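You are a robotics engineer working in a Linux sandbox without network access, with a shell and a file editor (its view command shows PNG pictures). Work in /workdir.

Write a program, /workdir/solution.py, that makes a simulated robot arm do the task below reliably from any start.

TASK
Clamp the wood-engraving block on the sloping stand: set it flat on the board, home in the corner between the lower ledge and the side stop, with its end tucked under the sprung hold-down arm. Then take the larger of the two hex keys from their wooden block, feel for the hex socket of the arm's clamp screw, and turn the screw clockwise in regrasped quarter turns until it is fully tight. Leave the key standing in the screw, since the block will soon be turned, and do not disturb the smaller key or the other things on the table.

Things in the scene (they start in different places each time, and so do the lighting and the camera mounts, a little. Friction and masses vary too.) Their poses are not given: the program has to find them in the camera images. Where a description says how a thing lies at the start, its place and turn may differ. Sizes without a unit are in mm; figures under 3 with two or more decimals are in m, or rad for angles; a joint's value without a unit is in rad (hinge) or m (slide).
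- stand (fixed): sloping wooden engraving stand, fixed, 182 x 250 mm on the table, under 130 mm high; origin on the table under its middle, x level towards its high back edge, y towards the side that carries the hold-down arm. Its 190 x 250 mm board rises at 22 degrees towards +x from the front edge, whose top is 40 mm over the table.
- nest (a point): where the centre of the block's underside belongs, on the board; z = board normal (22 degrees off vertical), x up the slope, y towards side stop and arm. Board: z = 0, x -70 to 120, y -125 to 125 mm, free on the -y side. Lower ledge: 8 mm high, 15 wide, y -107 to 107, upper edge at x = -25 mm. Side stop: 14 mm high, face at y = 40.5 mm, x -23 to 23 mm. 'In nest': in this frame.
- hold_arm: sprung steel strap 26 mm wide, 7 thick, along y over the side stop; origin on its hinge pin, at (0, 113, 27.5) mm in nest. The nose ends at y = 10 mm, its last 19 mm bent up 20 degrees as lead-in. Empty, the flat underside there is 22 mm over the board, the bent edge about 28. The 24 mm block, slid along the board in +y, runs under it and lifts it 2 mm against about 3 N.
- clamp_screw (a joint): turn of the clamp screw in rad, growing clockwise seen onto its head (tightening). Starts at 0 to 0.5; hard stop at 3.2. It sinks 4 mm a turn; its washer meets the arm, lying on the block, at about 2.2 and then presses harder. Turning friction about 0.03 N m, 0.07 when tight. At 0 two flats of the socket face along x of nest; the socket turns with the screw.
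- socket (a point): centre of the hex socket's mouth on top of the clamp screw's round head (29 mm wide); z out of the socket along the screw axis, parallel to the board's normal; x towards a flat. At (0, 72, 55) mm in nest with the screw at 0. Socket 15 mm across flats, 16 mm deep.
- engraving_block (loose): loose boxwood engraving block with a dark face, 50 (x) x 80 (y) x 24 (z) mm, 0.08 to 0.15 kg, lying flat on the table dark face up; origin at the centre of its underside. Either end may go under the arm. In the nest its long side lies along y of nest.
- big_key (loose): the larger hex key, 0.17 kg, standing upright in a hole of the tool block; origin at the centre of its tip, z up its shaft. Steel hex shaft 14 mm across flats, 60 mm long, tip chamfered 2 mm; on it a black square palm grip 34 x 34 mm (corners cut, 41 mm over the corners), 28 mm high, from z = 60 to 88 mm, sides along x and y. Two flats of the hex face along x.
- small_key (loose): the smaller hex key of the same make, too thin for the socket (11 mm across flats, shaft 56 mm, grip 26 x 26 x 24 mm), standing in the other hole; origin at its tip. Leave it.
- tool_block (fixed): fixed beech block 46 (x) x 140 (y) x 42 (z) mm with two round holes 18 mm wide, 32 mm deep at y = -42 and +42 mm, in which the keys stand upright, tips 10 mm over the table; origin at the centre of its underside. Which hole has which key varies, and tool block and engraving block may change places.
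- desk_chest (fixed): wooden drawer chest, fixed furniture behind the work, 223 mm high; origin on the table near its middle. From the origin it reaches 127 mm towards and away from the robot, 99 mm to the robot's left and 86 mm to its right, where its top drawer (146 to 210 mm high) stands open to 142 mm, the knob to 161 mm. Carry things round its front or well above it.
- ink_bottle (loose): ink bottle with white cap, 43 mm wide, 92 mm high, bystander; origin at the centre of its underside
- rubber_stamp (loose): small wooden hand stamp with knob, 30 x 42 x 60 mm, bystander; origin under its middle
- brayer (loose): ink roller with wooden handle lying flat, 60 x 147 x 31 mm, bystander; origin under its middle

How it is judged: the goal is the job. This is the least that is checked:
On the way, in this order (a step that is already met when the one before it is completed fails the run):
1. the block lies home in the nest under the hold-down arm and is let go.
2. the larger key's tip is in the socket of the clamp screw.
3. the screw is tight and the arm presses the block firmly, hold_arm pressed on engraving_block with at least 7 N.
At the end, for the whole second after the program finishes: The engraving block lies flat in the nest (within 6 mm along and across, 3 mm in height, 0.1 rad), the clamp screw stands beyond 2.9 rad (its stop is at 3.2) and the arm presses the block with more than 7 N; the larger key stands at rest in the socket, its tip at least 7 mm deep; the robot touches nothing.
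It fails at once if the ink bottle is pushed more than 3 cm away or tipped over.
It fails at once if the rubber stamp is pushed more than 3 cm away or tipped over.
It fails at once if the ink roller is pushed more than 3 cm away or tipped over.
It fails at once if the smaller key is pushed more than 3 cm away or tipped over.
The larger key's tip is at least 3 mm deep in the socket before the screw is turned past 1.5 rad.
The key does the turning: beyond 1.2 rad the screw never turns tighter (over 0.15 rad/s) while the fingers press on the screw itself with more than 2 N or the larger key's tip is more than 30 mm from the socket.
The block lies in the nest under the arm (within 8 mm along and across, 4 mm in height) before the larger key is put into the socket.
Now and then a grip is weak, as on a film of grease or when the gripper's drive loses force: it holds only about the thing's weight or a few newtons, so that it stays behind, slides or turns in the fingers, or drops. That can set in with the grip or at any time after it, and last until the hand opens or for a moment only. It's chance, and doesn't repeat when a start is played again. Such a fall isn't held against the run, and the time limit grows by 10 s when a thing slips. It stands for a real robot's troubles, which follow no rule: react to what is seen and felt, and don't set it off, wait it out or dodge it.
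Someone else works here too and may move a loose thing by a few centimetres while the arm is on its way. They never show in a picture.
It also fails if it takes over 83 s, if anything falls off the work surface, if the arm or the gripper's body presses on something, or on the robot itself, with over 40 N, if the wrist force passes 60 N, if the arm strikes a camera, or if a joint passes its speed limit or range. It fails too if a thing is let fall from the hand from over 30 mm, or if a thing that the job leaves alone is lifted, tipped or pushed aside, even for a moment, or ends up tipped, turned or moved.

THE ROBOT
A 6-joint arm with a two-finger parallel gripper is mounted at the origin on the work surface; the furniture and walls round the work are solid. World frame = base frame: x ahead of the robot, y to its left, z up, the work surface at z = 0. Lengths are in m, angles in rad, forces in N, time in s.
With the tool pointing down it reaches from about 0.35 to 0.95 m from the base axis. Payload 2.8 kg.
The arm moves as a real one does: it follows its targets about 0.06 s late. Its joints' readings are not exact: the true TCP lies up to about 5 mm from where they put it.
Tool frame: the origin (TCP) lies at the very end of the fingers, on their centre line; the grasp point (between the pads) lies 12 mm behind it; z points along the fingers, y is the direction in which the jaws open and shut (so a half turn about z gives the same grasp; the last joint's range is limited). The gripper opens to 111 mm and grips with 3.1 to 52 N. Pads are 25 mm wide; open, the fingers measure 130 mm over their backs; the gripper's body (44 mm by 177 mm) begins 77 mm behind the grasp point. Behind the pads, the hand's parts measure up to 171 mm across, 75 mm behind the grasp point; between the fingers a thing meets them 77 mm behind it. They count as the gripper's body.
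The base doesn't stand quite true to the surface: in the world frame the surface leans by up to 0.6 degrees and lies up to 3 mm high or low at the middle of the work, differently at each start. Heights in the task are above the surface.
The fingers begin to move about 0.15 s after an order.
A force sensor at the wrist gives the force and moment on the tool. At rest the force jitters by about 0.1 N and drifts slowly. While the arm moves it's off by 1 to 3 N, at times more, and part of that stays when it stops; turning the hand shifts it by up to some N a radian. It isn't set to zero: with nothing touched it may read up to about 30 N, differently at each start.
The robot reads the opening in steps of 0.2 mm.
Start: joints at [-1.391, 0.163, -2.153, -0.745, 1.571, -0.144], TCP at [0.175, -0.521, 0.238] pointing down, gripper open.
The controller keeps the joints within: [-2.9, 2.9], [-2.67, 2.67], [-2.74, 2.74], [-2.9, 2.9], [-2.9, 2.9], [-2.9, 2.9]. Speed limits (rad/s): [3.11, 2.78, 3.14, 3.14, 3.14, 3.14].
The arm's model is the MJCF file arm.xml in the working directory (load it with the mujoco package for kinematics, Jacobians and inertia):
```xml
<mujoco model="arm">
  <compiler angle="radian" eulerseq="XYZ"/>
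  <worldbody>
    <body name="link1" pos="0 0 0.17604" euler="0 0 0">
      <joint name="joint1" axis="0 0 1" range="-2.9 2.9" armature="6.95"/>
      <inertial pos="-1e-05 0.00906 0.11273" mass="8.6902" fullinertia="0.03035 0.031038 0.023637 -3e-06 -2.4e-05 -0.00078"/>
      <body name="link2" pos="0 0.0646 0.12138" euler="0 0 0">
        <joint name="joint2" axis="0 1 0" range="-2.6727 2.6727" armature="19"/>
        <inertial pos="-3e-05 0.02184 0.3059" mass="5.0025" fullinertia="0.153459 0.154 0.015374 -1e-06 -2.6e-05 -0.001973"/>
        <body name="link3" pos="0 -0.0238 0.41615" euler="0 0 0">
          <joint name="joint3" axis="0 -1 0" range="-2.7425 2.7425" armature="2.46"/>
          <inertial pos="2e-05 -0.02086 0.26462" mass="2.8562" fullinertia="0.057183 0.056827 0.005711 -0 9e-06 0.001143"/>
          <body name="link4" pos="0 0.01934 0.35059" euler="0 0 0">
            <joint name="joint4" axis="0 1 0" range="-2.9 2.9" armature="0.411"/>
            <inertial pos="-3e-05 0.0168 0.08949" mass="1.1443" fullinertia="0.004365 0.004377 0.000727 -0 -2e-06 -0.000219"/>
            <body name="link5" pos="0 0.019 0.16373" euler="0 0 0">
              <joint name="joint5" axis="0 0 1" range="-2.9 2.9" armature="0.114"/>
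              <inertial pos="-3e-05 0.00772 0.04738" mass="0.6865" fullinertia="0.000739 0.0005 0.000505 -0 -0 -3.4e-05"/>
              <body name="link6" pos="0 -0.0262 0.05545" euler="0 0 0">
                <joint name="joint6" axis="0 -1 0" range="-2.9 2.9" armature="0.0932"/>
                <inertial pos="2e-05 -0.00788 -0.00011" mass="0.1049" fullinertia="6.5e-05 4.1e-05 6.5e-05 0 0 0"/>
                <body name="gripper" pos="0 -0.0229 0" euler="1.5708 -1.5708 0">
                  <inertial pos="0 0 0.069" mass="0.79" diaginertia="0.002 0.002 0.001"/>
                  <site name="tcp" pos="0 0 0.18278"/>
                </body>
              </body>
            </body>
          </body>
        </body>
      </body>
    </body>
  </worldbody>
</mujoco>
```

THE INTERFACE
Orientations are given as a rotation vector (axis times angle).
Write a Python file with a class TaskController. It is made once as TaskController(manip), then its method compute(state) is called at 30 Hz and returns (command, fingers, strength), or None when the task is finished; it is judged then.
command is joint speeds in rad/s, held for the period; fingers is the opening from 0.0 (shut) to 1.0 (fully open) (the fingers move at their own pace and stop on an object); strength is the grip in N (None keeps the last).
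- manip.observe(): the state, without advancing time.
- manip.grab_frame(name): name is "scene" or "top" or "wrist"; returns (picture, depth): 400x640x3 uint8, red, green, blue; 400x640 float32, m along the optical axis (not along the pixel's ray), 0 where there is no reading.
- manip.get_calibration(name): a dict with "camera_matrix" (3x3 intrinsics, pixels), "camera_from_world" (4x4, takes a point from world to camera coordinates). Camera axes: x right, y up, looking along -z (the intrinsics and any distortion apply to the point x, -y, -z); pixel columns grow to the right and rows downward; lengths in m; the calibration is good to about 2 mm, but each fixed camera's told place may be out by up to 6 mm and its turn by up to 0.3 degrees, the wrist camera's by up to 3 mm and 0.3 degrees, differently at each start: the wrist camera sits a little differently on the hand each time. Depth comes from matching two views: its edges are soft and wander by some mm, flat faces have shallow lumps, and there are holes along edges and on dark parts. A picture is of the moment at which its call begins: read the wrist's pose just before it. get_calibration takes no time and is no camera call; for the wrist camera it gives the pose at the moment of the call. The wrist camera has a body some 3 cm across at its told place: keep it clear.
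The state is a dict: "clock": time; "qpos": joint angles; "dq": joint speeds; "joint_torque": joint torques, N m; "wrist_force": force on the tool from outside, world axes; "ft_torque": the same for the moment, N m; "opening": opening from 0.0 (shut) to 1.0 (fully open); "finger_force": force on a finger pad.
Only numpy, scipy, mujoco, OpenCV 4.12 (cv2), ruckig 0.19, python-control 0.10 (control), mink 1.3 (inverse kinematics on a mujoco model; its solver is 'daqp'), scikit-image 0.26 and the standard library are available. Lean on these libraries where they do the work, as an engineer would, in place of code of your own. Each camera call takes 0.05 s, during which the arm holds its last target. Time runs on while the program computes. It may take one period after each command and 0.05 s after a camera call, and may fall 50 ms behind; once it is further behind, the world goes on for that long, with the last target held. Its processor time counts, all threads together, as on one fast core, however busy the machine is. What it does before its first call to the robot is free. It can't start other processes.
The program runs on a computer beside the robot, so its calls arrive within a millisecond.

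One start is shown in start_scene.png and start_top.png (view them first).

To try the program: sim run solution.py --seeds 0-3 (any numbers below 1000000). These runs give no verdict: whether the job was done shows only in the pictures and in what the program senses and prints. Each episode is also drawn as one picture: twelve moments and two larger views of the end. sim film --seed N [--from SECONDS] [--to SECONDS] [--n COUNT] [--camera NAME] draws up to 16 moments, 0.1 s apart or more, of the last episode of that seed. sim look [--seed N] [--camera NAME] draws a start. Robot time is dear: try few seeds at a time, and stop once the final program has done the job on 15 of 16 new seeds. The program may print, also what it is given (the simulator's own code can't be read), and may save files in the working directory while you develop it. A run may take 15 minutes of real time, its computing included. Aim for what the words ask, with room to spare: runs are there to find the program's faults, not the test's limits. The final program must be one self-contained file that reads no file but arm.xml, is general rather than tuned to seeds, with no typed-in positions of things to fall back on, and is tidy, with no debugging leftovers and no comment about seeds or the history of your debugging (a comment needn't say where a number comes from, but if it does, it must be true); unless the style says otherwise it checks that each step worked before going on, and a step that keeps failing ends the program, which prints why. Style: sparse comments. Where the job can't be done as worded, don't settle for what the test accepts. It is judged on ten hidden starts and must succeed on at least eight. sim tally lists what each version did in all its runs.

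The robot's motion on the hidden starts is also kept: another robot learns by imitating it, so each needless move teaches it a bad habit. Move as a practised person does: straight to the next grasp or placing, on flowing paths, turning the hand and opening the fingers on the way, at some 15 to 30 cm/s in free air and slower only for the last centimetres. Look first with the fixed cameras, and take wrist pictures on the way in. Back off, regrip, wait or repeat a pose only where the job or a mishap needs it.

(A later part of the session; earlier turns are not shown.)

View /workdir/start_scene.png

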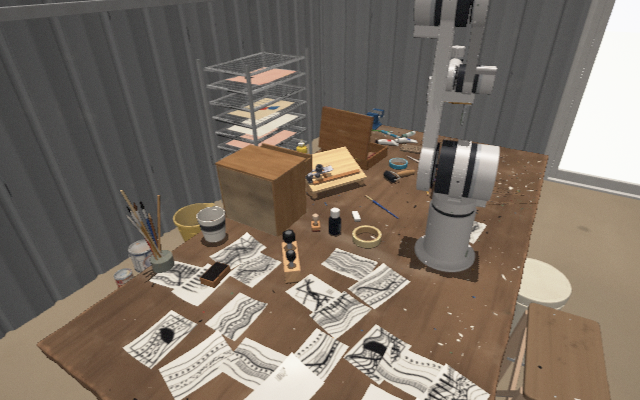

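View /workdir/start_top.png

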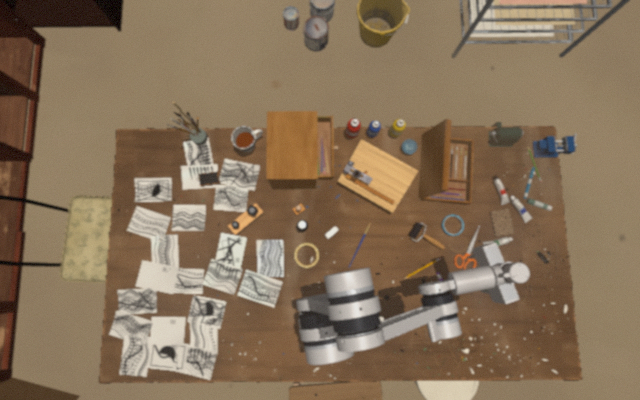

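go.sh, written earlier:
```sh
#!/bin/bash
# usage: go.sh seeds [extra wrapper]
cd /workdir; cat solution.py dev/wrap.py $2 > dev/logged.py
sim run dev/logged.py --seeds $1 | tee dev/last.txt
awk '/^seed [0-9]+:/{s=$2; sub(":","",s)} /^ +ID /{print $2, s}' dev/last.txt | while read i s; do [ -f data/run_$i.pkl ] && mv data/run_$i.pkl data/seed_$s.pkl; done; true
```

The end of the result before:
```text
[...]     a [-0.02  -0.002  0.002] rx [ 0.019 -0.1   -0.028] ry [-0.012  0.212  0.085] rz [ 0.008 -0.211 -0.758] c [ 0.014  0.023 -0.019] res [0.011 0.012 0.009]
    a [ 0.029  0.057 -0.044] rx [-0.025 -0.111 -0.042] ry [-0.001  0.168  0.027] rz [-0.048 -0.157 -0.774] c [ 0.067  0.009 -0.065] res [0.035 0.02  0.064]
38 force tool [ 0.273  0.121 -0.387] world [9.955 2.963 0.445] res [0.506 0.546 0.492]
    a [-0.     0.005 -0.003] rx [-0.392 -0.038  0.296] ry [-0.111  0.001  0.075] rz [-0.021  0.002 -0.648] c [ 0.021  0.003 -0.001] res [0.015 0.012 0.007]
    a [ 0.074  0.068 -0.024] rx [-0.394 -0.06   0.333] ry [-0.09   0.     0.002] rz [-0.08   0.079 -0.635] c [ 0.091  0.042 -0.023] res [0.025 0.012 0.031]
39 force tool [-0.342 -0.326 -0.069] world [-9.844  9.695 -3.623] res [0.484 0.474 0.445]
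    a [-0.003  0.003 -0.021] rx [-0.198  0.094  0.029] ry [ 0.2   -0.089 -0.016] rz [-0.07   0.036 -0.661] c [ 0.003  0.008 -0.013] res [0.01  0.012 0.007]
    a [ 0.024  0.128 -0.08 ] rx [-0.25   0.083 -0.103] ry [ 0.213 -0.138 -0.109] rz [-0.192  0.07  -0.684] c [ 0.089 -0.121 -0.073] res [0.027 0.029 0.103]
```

```bash
cd /workdir && cat > dev/t12.py <<'E'
import os,sys,pickle; os.chdir('/workdir'); sys.path.insert(0,'.')
from solution import *
import matplotlib; matplotlib.use('Agg'); import matplotlib.pyplot as plt
np.set_printoptions(precision=3,suppress=True,linewidth=200)
S=[1,2,3,4,36,37,38,39]
f,a=plt.subplots(len(S),2,figsize=(20,18))
for i,s in enumerate(S):
    d=pickle.load(open(f'data/seed_{s}.pkl','rb')); L=d['log']; g=lambda k:np.array([l[k] for l in L]); N=Frame(*d['nest'])
    R=np.array([l['hand'][1] for l in L]); t=g('clock'); W=np.c_[g('wrist_force'),g('ft_torque')]
    free=g('finger_force')<0.1
    n=len(t); I=np.broadcast_to(np.eye(3),(n,3,3))
    B=np.concatenate([np.cross(R.transpose(0,2,1),e).transpose(0,2,1) for e in np.eye(3)]+[I],2)
    A=np.concatenate([R,I],2)
    early=free&(t<18)
    for lam,lc in ((1e-3,1e-3),(1e-3,1e3),(1e-2,1e3)):
        X=B[early].reshape(-1,12); k=np.linalg.solve(X.T@X+np.diag([lam]*9+[lc]*3),X.T@W[early,3:].ravel())
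        print(s,lam,lc,np.sqrt(((W[:,3:]-B@k)[free&(t>18)]**2).mean(0)),end='  ')
    print()
    T=d['turns']+[(999,)]
    for (t0,a0,y0),nx in zip(T[:-1],T[1:]):
        early=free&(t<t0)
        X=B[early].reshape(-1,12); k=np.linalg.solve(X.T@X+np.diag([1e-3]*9+[1e3]*3),X.T@W[early,3:].ravel())
        X=A[early].reshape(-1,6); c=np.linalg.solve(X.T@X+np.diag([.3]*3+[1e-6]*3),X.T@W[early,:3].ravel())
        w=W-np.c_[A@c,B@k]; j=np.where(early)[0][-15:-7]; w=w-np.median(w[j],0)
        sel=np.array([t0<=l['clock']<nx[0] and ('comply' in l['where'] or 'turn_key' in l['where']) for l in L])
        Sn=np.array([Frame(*l['hand']).out(FORCE_SENSOR)-Frame(*l['hand']).out(l['point']) for l in L])
        Tq=(w[:,3:]+np.cross(Sn,w[:,:3]))
        x=(a0+y0-g('now')[:,5])[sel]
        a[i,0].plot(x,(Tq@N.R[:,2])[sel],'.-'); a[i,1].plot(x,(Tq@N.R[:,1])[sel],'.-')
    a[i,0].grid(); a[i,1].grid(); a[i,0].set_ylabel(s); a[i,0].set_ylim(-.2,.55)
plt.tight_layout(); plt.savefig('pics/a.png')
E
python dev/t12.py
```

View /workdir/pics/a.png

```text
1 0.001 0.001 [0.018 0.022 0.021]  1 0.001 1000.0 [0.021 0.015 0.009]  1 0.01 1000.0 [0.022 0.014 0.009]  
2 0.001 0.001 [0.014 0.014 0.007]  2 0.001 1000.0 [0.014 0.014 0.007]  2 0.01 1000.0 [0.014 0.014 0.007]  
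3 0.001 0.001 [0.019 0.017 0.007]  3 0.001 1000.0 [0.018 0.017 0.007]  3 0.01 1000.0 [0.018 0.017 0.007]  
4 0.001 0.001 [0.023 0.025 0.01 ]  4 0.001 1000.0 [0.021 0.02  0.023]  4 0.01 1000.0 [0.021 0.02  0.023]  
36 0.001 0.001 [0.016 0.019 0.008]  36 0.001 1000.0 [0.015 0.019 0.013]  36 0.01 1000.0 [0.015 0.018 0.013]  
37 0.001 0.001 [0.016 0.03  0.017]  37 0.001 1000.0 [0.019 0.024 0.033]  37 0.01 1000.0 [0.018 0.022 0.033]  
38 0.001 0.001 [0.02  0.019 0.007]  38 0.001 1000.0 [0.021 0.017 0.009]  38 0.01 1000.0 [0.021 0.017 0.009]  
39 0.001 0.001 [0.027 0.043 0.008]  39 0.001 1000.0 [0.026 0.039 0.01 ]  39 0.01 1000.0 [0.025 0.037 0.01 ]
```

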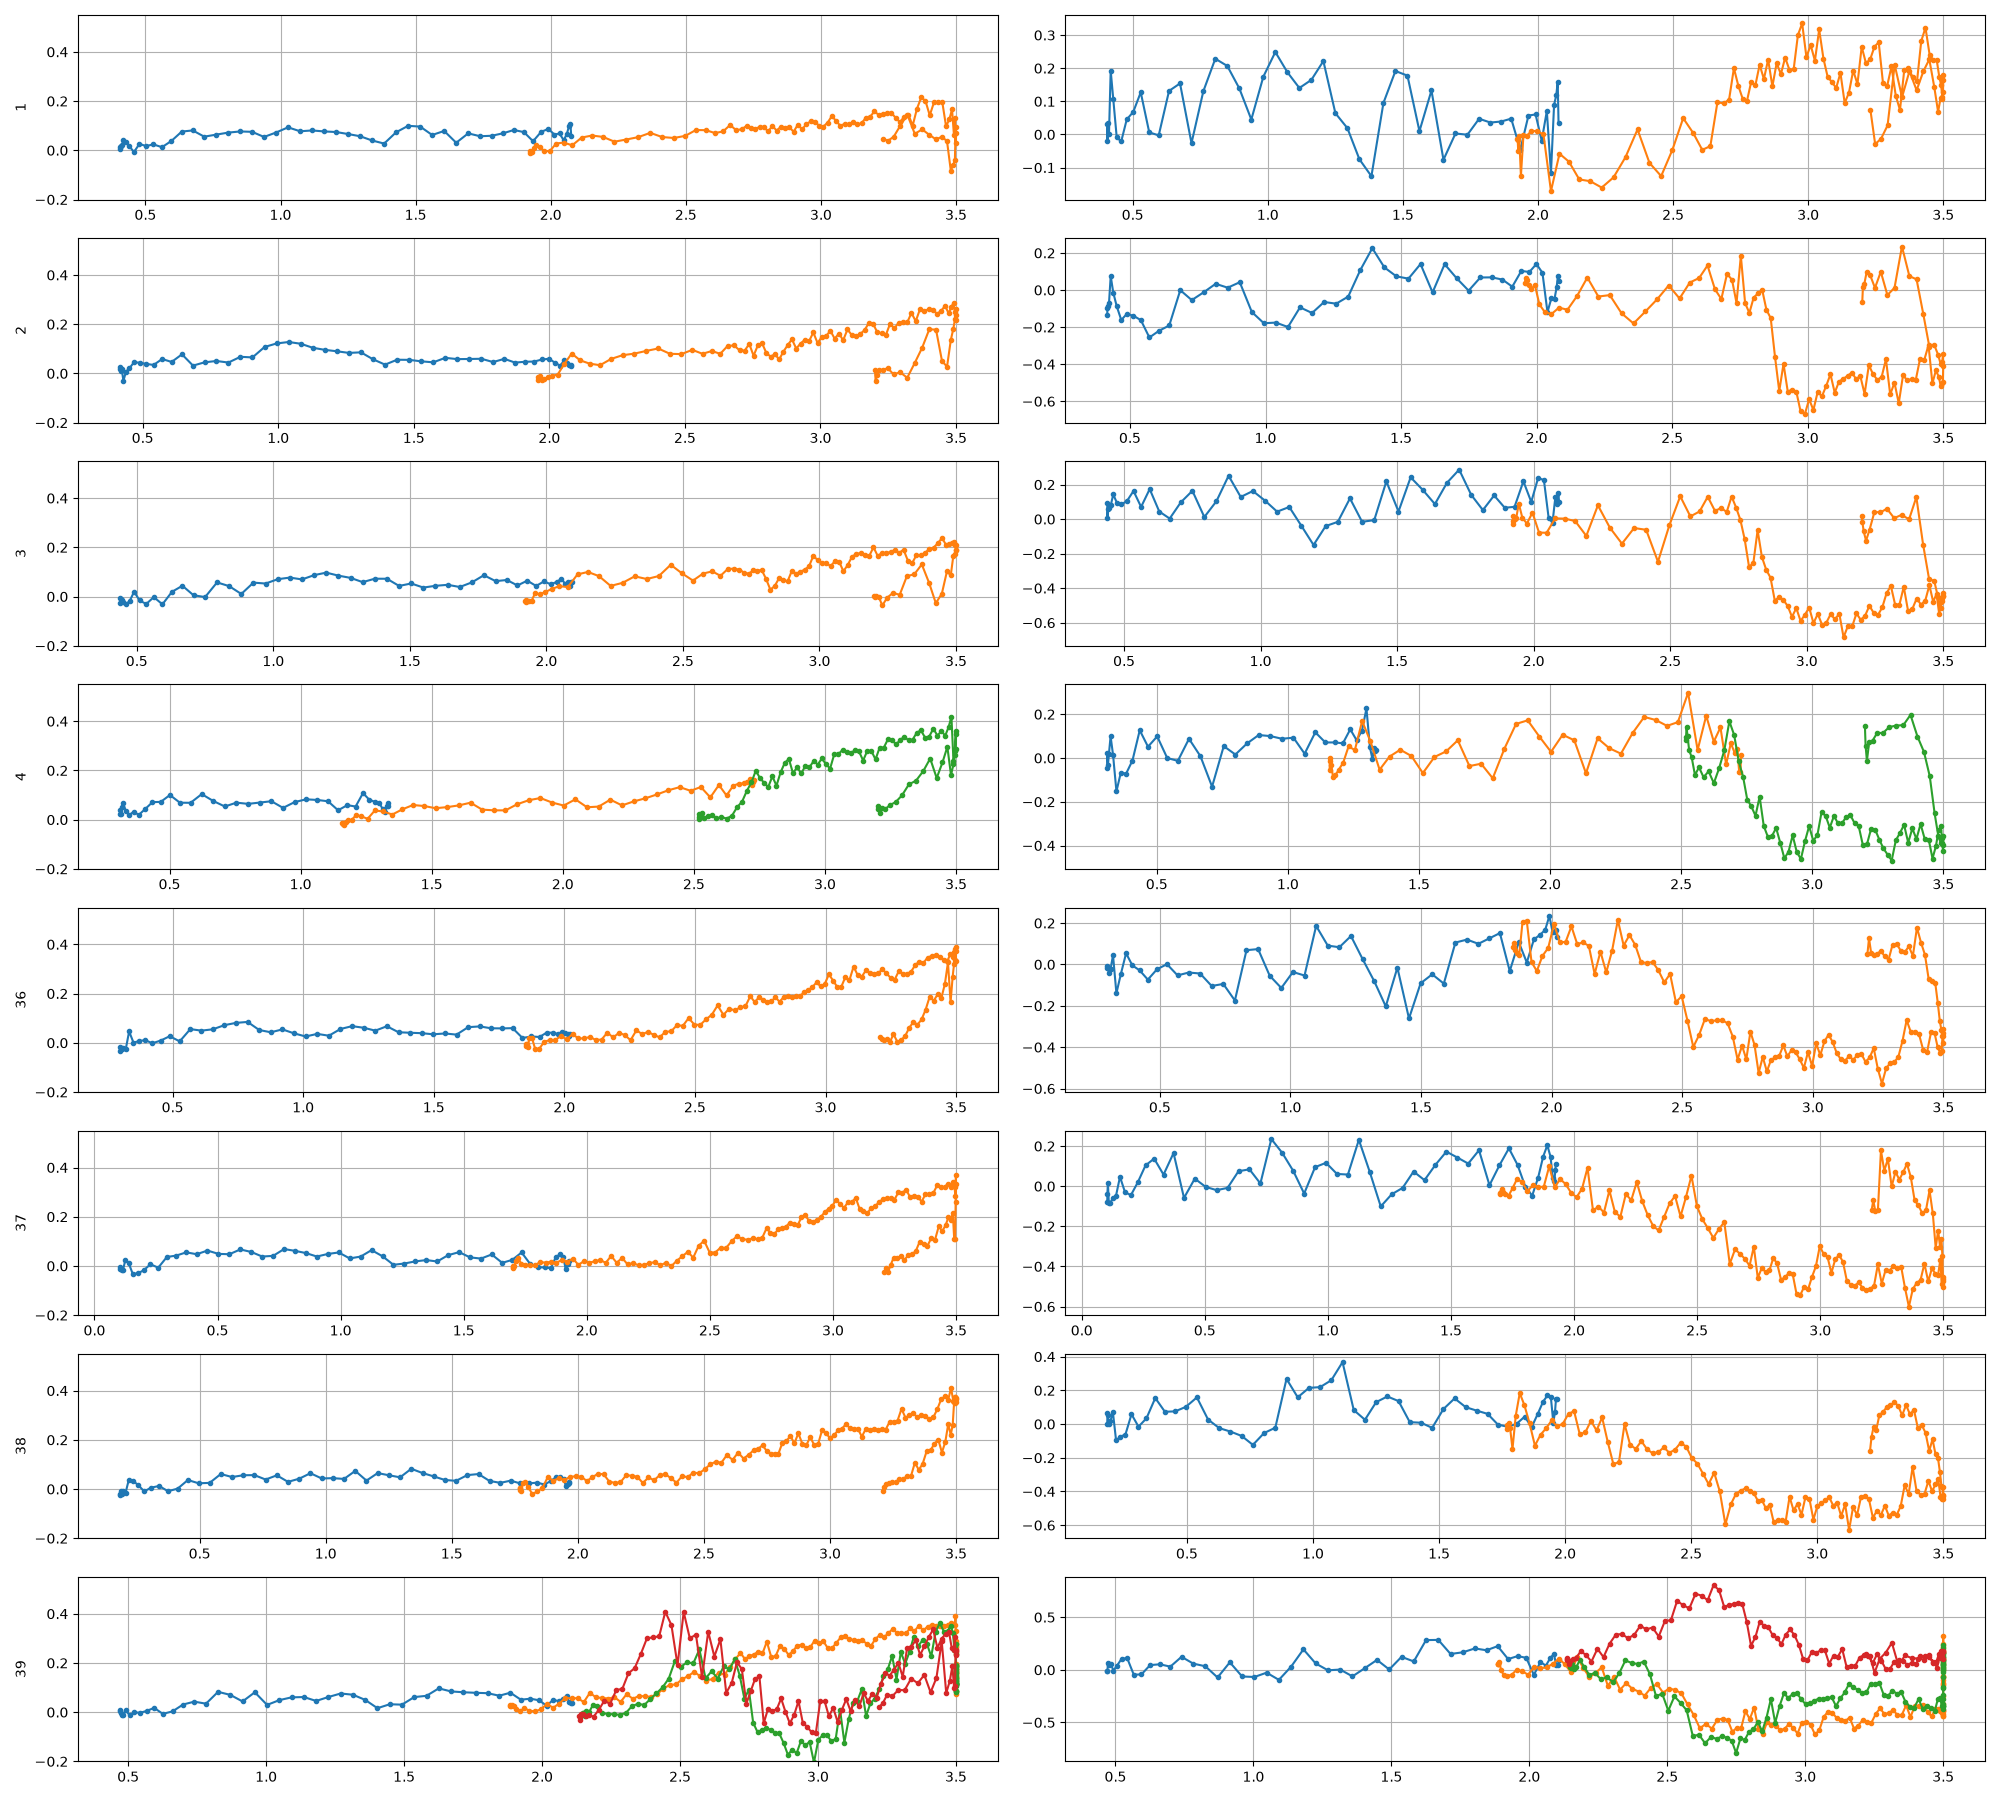

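```bash
cd /workdir && cat > dev/e12.py <<'E'
from ed import Ed
e=Ed()
e.rep('''        self.normal, self.moment = np.diag([0.3] * 9 + [1e-6] * 6), np.zeros(15)
        self.model, self.zero = np.zeros(15), np.zeros(6)
''','''        self.normal, self.moment = np.diag([0.3] * 3 + [1e-3] * 15), np.zeros(18)
        self.model, self.zero = np.zeros(18), np.zeros(6)
''')
e.rep('''        A = np.c_[np.zeros((6, 9)), np.eye(6)]
        A[:3, :3] = A[3:, 3:6] = R
        A[3:, 6:9] = np.cross(R.T, [0, 0, 1]).T
''','''        # A force fixed in the hand, steady forces on levers fixed in the hand, and a constant.
        A = np.c_[np.zeros((6, 12)), np.eye(6)]
        A[:3, :3] = R
        A[3:, 3:12] = np.cross(R.T, np.eye(3)[:, None]).reshape(9, 3).T
''')
e.rep("if torques.max() > 0.1 else COCK_FROM","if torques.max() > 0.12 else COCK_FROM")
e.save()
E
PYTHONPATH=dev python dev/e12.py
cat > dev/fault.py <<'E'

_Logged = TaskController
class TaskController(_Logged):
    VERIFY=False
    FAULTS=@F@   # (part of call stack, seconds after first seen there, kind)
    def compute(s, st):
        r=super().compute(st)
        if r is None: return r
        d=s.__dict__.setdefault('_f',dict(seen={},done=set(),weak=False,drop=0,brief=0))
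        w=s._log[-1]['where']; t=st['clock']
        for i,(where,dt,kind) in enumerate(s.FAULTS):
            if i in d['done']: continue
            if where in w: d['seen'].setdefault(i,t)
            if i in d['seen'] and t>=d['seen'][i]+dt:
                d['done'].add(i); print('%.1f INJECT %s at'%(t,kind),w,s.hand.p)
                if kind=='weak': d['weak']=True
                if kind=='drop': d['drop']=9; d['gap']=st['opening']+.05
        v,f,k=r
        if f>0: d['weak']=False
        if d['weak']: k=3.1
        if d['drop']>0:
            d['drop']-=1; f=max(f,d['gap'])
        return v,f,k
E
cat > dev/f.sh <<'E'
#!/bin/bash
cd /workdir; sed "s|@F@|$2|" dev/fault.py > dev/fault_now.py; dev/go.sh $1 dev/fault_now.py
E
chmod +x dev/f.sh
dev/f.sh 39 "[('place_block/take/grip',0.5,'weak'),('take_key/take/grip',0.5,'weak'),('turn_key',0.8,'weak')]"
dev/f.sh 36 "[('slide_home',0.6,'weak'),('place_key/follow',2.0,'weak'),('regrasp_key/grip',2.8,'weak')]"
```

```text
seed 39: ran (32.72 s, 0.17 s of it while the program computed)
  peaks (forces smoothed over 0.04 s; joint_speed as a share of its limit): {'wrist_N': 38.16, 'joint_speed': 0.53}
  printed:
    ID 96529
    5.7 INJECT weak at run/attempt/place_block/carry_block/lift_off/tick [0.3634 0.3266 0.017 ]
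    6.2 s: the grip is weak; trying again
    18.0 INJECT weak at run/attempt/tighten_screw/place_key/take_key/take/grip [0.515  0.4907 0.0791]
    entry 0.63 span 1.85 side 1 lean 0.25 room -1.3 screw 0.42 flats 0.00 nest [ 0.5122 -0.151   0.0679] -0.41
    18.6 s: the grip is weak; trying again
    entry 0.63 span 1.85 side 1 lean 0.25 room -1.3 screw 0.42 flats 0.00 nest [ 0.5122 -0.151   0.0679] -0.41
    26.1 INJECT weak at run/attempt/tighten_screw/turn_key/turn_key/comply/tick [ 0.5061 -0.0703  0.1616]
    26.2 s: the grip is weak; trying again
    29.7 s: the grip is weak; trying again
    31.0 s: the hand met something; trying again
    Stopped: the step 'tighten screw' keeps failing: the hand met something
seed 39 drawn, picture: /workdir/pics/film_61_39.png
1 run
seed 36: ran (38.42 s, 0.17 s of it while the program computed)
  peaks (forces smoothed over 0.04 s; joint_speed as a share of its limit): {'wrist_N': 16.24, 'joint_speed': 0.59}
  printed:
    ID 66695
    10.8 INJECT weak at run/attempt/place_block/slide_home/tick [ 0.4743 -0.2391  0.0826]
    11.2 s: the block is not home; trying again
    entry 0.71 span 1.85 side 1 lean 0.25 room 15.0 screw 0.33 flats 0.00 nest [ 0.4893 -0.2096  0.0696] -0.36
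    21.3 INJECT weak at run/attempt/tighten_screw/place_key/follow/tick [ 0.4351 -0.0658  0.228 ]
    23.6 s: the grip is weak; trying again
    t 27.8 hand 2.29 side 1 START 0.331 to 2.040 peak None
    28.4 INJECT weak at run/attempt/tighten_screw/regrasp_key/follow/tick [ 0.4768 -0.1275  0.1592]
    30.9 s: the grip is weak; trying again
    t 35.7 hand 1.80 side 1 START 2.390 to 3.200 peak 3.497584659252807
    Done: the block is home, the screw is tight and the key stands in it.
seed 36 drawn, picture: /workdir/pics/film_62_36.png
1 run
```

```bash
cd /workdir && python dev/plot.py 39 24 33 b; python - <<'E'
import pickle,numpy as np
from solution import *
d=pickle.load(open('data/seed_39.pkl','rb')); N=Frame(*d['nest']); w=None
for l in d['log']:
    if l['clock']>24 and l['where']!=w: w=l['where']; print('%.2f'%l['clock'],w,'hand %.2f'%(l['now'][5]-N.yaw),'gap %.1f ff %.1f'%(l['opening']*111,l['finger_force']))
E
```

View /workdir/pics/b.png

```text
24.02 run/attempt/tighten_screw/place_key/follow/tick hand 0.62 gap 33.7 ff 49.9
24.35 run/attempt/tighten_screw/place_key/feel_for_socket/tick hand 0.62 gap 33.7 ff 49.9
25.32 run/attempt/tighten_screw/turn_key/turn_key/comply/tick hand 0.62 gap 33.7 ff 49.9
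26.17 run/attempt/settle hand -0.08 gap 34.2 ff 3.1
26.50 run/attempt/recover_key/release hand -0.11 gap 34.2 ff 3.1
26.80 run/attempt/tighten_screw/regrasp_key/follow/tick hand -0.11 gap 46.6 ff 0.0
28.25 run/attempt/tighten_screw/regrasp_key/grip hand 1.60 gap 50.0 ff 0.0
28.65 run/attempt/tighten_screw/turn_key/turn_key/comply/tick hand 1.63 gap 33.7 ff 49.9
29.68 run/attempt/settle hand 0.62 gap 33.9 ff 23.5
30.02 run/attempt/recover_key/release hand 0.58 gap 33.9 ff 15.0
30.32 run/attempt/tighten_screw/regrasp_key/follow/tick hand 0.58 gap 46.6 ff 0.0
30.97 run/attempt/settle hand 0.05 gap 50.0 ff 14.0
31.30 run/attempt/recover_key/release hand 0.05 gap 50.0 ff 16.2
31.33 run/attempt/tighten_screw/regrasp_key/follow/tick hand 0.05 gap 50.0 ff 16.2
31.42  hand 0.05 gap 50.0 ff 16.2
```

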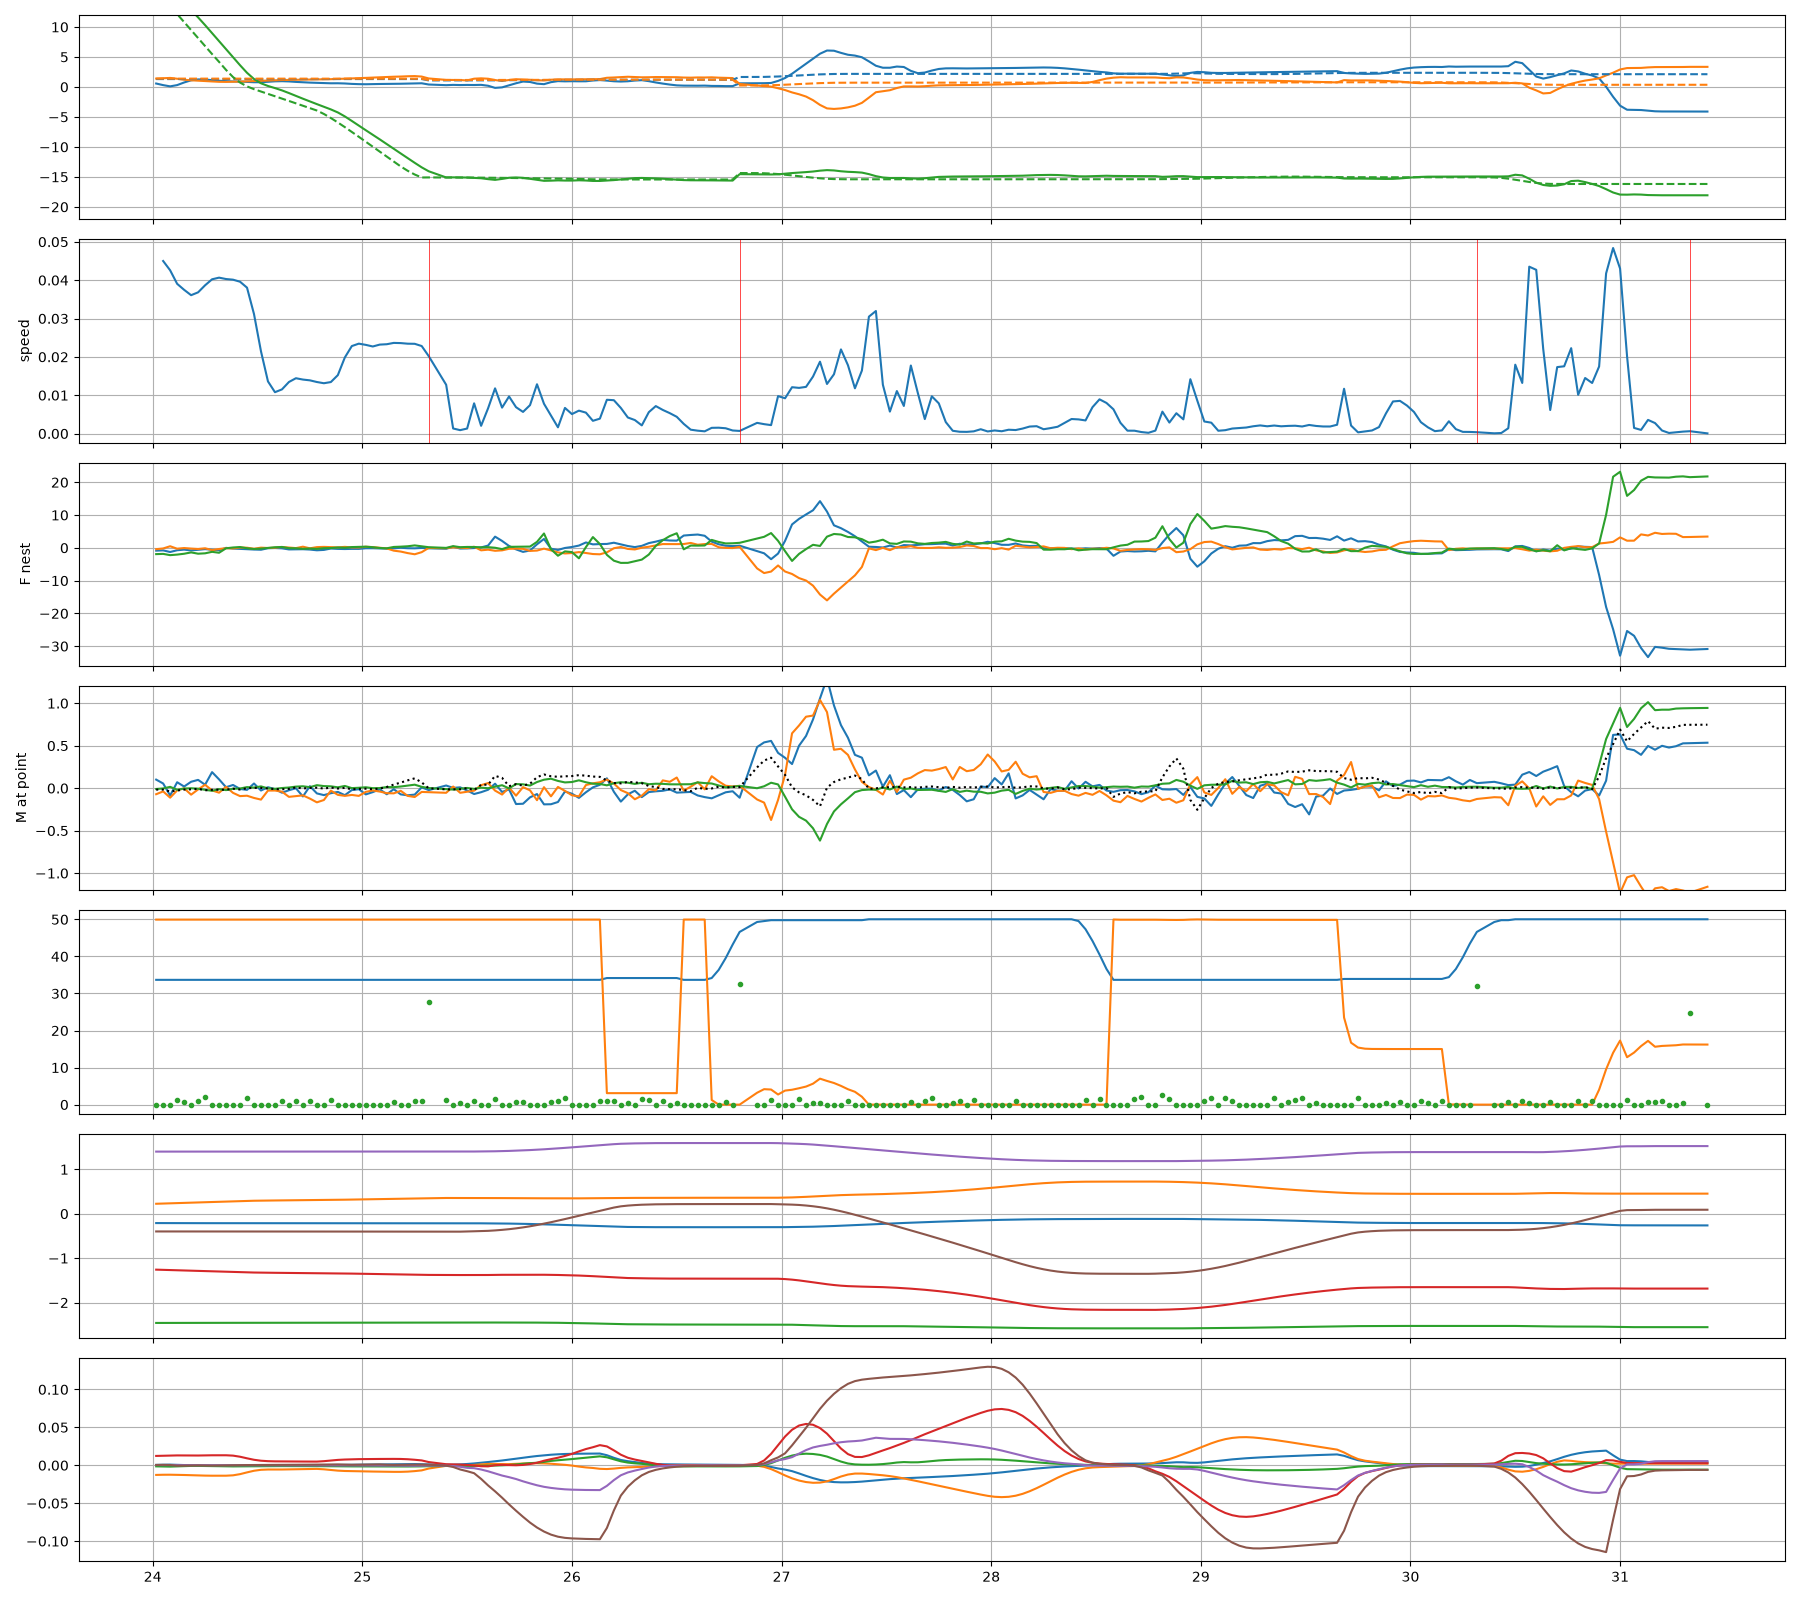

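```bash
cd /workdir && cat > dev/e13.py <<'E'
from ed import Ed
e=Ed()
e.rep("TRIES = 5","TRIES = 6")
e.between('''        """Come to rest after a mishap''','''        if self.held and self.gap < self.held - 0.005:
            self.held = None''','''        """Come to rest after a mishap, easing off any contact, and see whether the fingers still hold the thing."""
        m = self.motion
        m.halt(coast=np.linalg.norm(self.sensor.force) < 8.0)
        for k in range(45):
            f = self.sensor.force
            pressed = np.linalg.norm(f) > 6.0
            if k > 8 and not pressed:
                break
            m.drift[:3] = pressed * 0.0008 * f
            yield
        m.halt()
''')
e.rep('''            self.phase = self.screw + lead + self.key_yaw
''','''            self.phase, self.first_yaw = self.screw + lead + self.key_yaw, self.key_yaw
''')
e.between('''    def regrasp_key''','''        yield from self.follow(0.25)
        self.sensor.tare()
        yield from self.grip(KEY_WIDTH''','''    def regrasp_key(self):
        """Swing the open hand round the key to the pair of sides that suits the next stroke, and grip."""
        m = self.motion
        self.span = ARC
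        length, last = self.next_stroke(self.phase - self.key_yaw)
        options = []
        for yaw in self.key_yaw + QUARTER * np.arange(-1, 3):
            swing = np.interp(np.linspace(m.goal[5], yaw, 15) - self.nest.yaw, TURNS, self.room[REST_TILT]).min()
            lack = max(0.005 - swing, 0.0)
            for side in (-1, 1):
                merit = self.arc_merit(self.room, yaw - self.nest.yaw, length, side * last)
                options.append((merit - 2 * lack - 0.001 * abs(yaw - self.first_yaw), yaw, side, lack))
        _, yaw, self.cock_side, lack = max(options)
        self.phase += yaw - self.key_yaw
        self.lean = self.key_lean
        m.steer_by(DOWN @ rot(y=-self.lean) @ [0, 0, -KEY_SHAFT])
        off_drawer = min(lack, 0.006) * -self.chest.R[:, 1]
        m.amend(shifted(turned_to(pose(self.key, self.lean), m.goal[5]), off_drawer))
        m.amend(turned_to(m.goal, yaw))
        if lack:
            m.then(shifted(m.goal, -off_drawer))
''')
e.save()
E
PYTHONPATH=dev python dev/e13.py
dev/f.sh 37 "[('carry_block/follow',0.5,'drop')]"
dev/f.sh 38 "[('place_key/follow',0.9,'drop')]"
```

```text
seed 37: ran (38.88 s, 0.23 s of it while the program computed)
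  peaks (forces smoothed over 0.04 s; joint_speed as a share of its limit): {'wrist_N': 15.8, 'joint_speed': 0.49}
  printed:
    ID 51526
    6.9 INJECT drop at run/attempt/place_block/carry_block/follow/tick [0.4809 0.4106 0.1332]
    7.5 s: it slipped out of the fingers; trying again
    entry -0.04 span 1.85 side 1 lean 0.25 room 15.0 screw 0.04 flats 0.00 nest [ 0.5302 -0.1667  0.0687] -0.22
    t 29.5 hand -0.15 side 1 START 0.146 to 1.948 peak None
    t 36.2 hand -0.10 side 1 START 1.673 to 3.200 peak 3.499037285849595
    Done: the block is home, the screw is tight and the key stands in it.
seed 37 drawn, picture: /workdir/pics/film_63_37.png
1 run
seed 38: ran (23.52 s, 0.22 s of it while the program computed)
  peaks (forces smoothed over 0.04 s; joint_speed as a share of its limit): {'wrist_N': 11.11, 'joint_speed': 0.47}; upsets: ['engraving_block was moved 34 mm at 2.9 s']
  printed:
    ID 98808
    entry 0.88 span 1.85 side 1 lean 0.25 room 15.0 screw 0.17 flats 0.00 nest [ 0.535  -0.1836  0.0705] -0.27
    17.0 s: the grip is weak; trying again
    entry 0.88 span 1.85 side 1 lean 0.25 room 15.0 screw 0.17 flats 0.00 nest [ 0.535  -0.1836  0.0705] -0.27
    19.5 INJECT drop at run/attempt/tighten_screw/place_key/follow/tick [0.5152 0.3134 0.2012]
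    20.1 s: it slipped out of the fingers; trying again
    Stopped: the key is not where it should be
seed 38 drawn, picture: /workdir/pics/film_64_38.png
1 run
```

View /workdir/pics/film_64_38.png

```bash
cd /workdir && cp data/seed_38.pkl data/dropkey_38.pkl; cat dev/t3.py; python - <<'E'
import pickle
d=pickle.load(open('data/seed_38.pkl','rb'))
for v in d['views']: print(v['t'],v['name'],v['where'])
E
```

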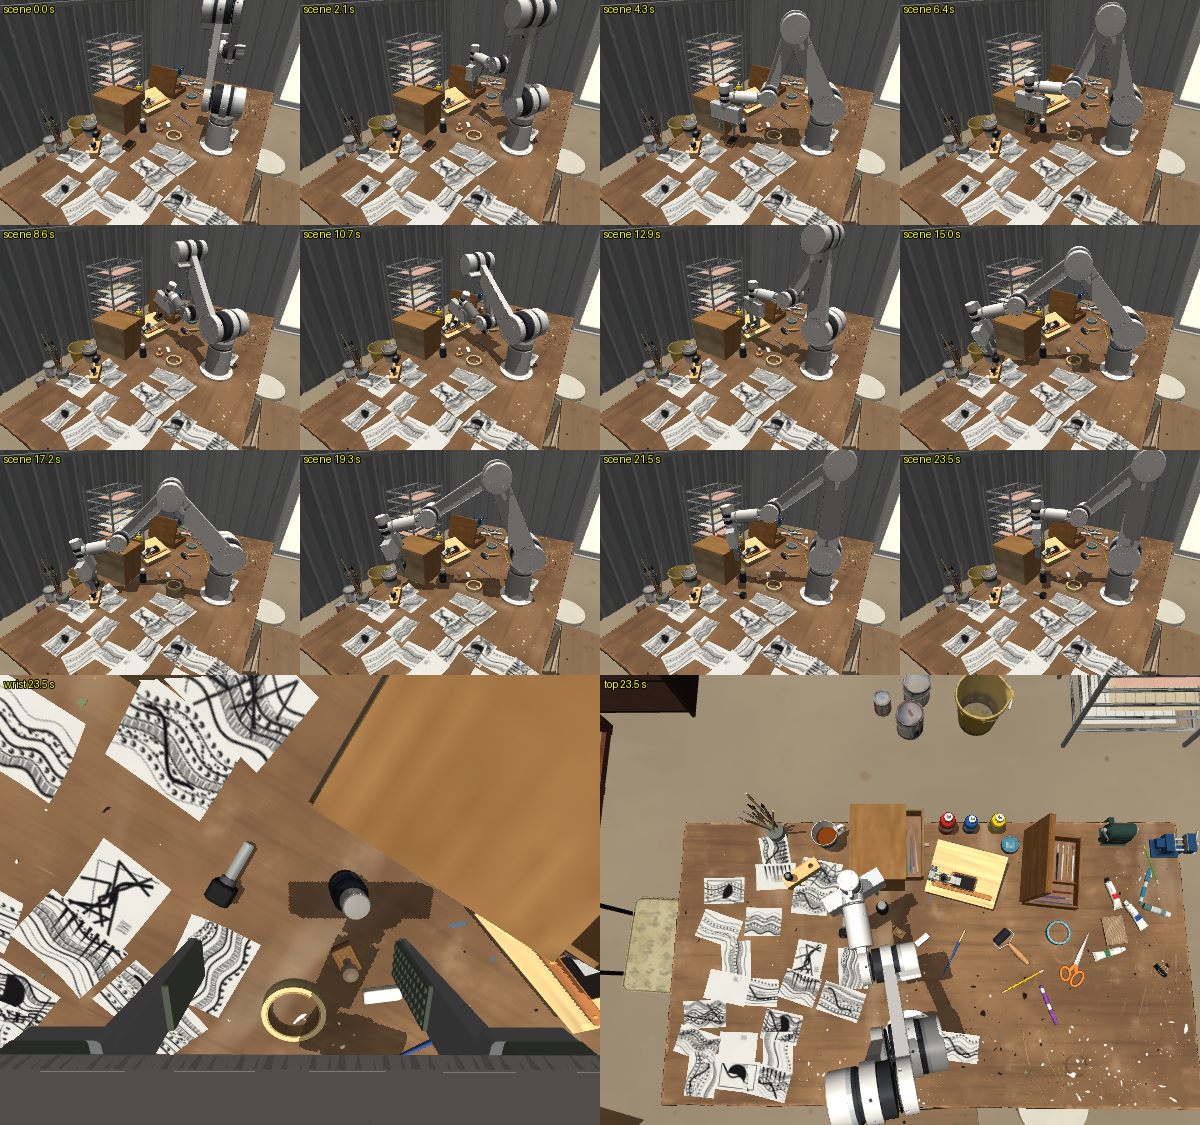

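```text
import os,sys; os.chdir('/workdir'); sys.path.insert(0,'dev')
from t2 import *
def load(s):
    d=pickle.load(open(f'data/seed_{s}.pkl','rb')); V=[]
    for w in d['views']:
        v=View.__new__(View); v.K=w['K']; v.camera=Frame(*w['camera']); v.hand=Frame(*w['hand']); v.colour=w['colour']; v.depth=w['depth']; v.w=w; V.append(v)
    return d,V
def crop(v,p,r,s):
    u,w=v.pixels(p); a=cv2.getRectSubPix(v.colour,(2*r,2*r),(float(u),float(w)))[...,::-1]
    a=(255*(a/255.)**.6).astype('u1')
    d=cv2.getRectSubPix(v.depth,(2*r,2*r),(round(float(u))+.5,round(float(w))+.5)); z=-v.camera.into(p)[2]
    return [cv2.resize(a,(s,s),interpolation=cv2.INTER_CUBIC),cv2.resize(cv2.applyColorMap((np.clip((d-z+.04)/.08,0,1)*255).astype('u1'),cv2.COLORMAP_TURBO),(s,s),interpolation=cv2.INTER_NEAREST)]
if __name__=='__main__':
  rows=[]
  for s in (0,1):
    d,V=load(s); N=Frame(*d['nest']); print([round(v.w['t'],1) for v in V])
    v=V[6]; k=see_key(v,v.w['now'][:3],.03); f=k.moved(z=.088)
    r=[outline(g(v,f,.0299,.0002),key_grip,.0002)[:299,:299] for g in (rgb,hm)]
    v=V[7]; f=see_socket(v,N.moved(0,.072,.055),.006)
    r+=[outline(g(v,f,.0195,.00013),screw_head,.00013)[:299,:299] for g in (rgb,hm)]
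    r+=crop(v,v.hand.out(v.w['point']*.7),45,299)
    rows.append(np.hstack(r))
  cv2.imwrite('pics/a.png',np.vstack(rows))
0.0 wrist 
0.0 top 
3.9833 wrist run/attempt/place_block/take/follow/tick
8.2333 wrist run/attempt/place_block/carry_block/follow/tick
11.1833 wrist run/attempt/place_block/slide_home/release
14.6333 wrist run/attempt/tighten_screw/place_key/take_key/take/follow/tick
17.5167 wrist run/attempt/recover_key/release
22.0667 wrist run/attempt/recover_key/find_key/search/follow/tick
```

```bash
cd /workdir && cat > dev/t13.py <<'E'
import os,sys,time; os.chdir('/workdir'); sys.path.insert(0,'dev')
from t3 import *
d,V=load(sys.argv[1]); N=Frame(*d['nest'])
for v in V:
  if 'search' not in v.w['where']: continue
  t=time.process_time(); s=Survey(v,.18,N); s.forget(Survey(V[1],nest=N),Survey(V[1]).block(BLOCK)[1].p); e,p=s.lying_key(); print(v.w['name'],e,p.p,p.yaw,time.process_time()-t)
  key=Frame(p.out([0,0,.0172]),p.R@rot(y=KEY_LYING-QUARTER)).moved(z=-KEY_SHAFT)
  print('surface',see_surface(v,p).p)
  P=v.points(key,(-.035,-.03,-.01),(.035,.03,.115))
  import matplotlib; matplotlib.use('Agg'); import matplotlib.pyplot as plt
  f,a=plt.subplots(1,3,figsize=(18,6)); a[0].scatter(P[:,2],P[:,1],c=P[:,0],s=12); a[1].scatter(P[:,2],P[:,0],c=P[:,1],s=8); a[2].imshow(s.height,vmin=0,vmax=.05); a[0].axis('equal'); a[1].axis('equal'); a[1].grid(); a[0].grid()
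  plt.savefig('pics/a.png')
E
python dev/t13.py 38
```

View /workdir/pics/a.png

```text
wrist 0.1706990397753586 [0.36757175 0.23997061 0.        ] -0.007235949734210575 0.5147266269999999
surface [0.36757175 0.23997061 0.00069348]
```

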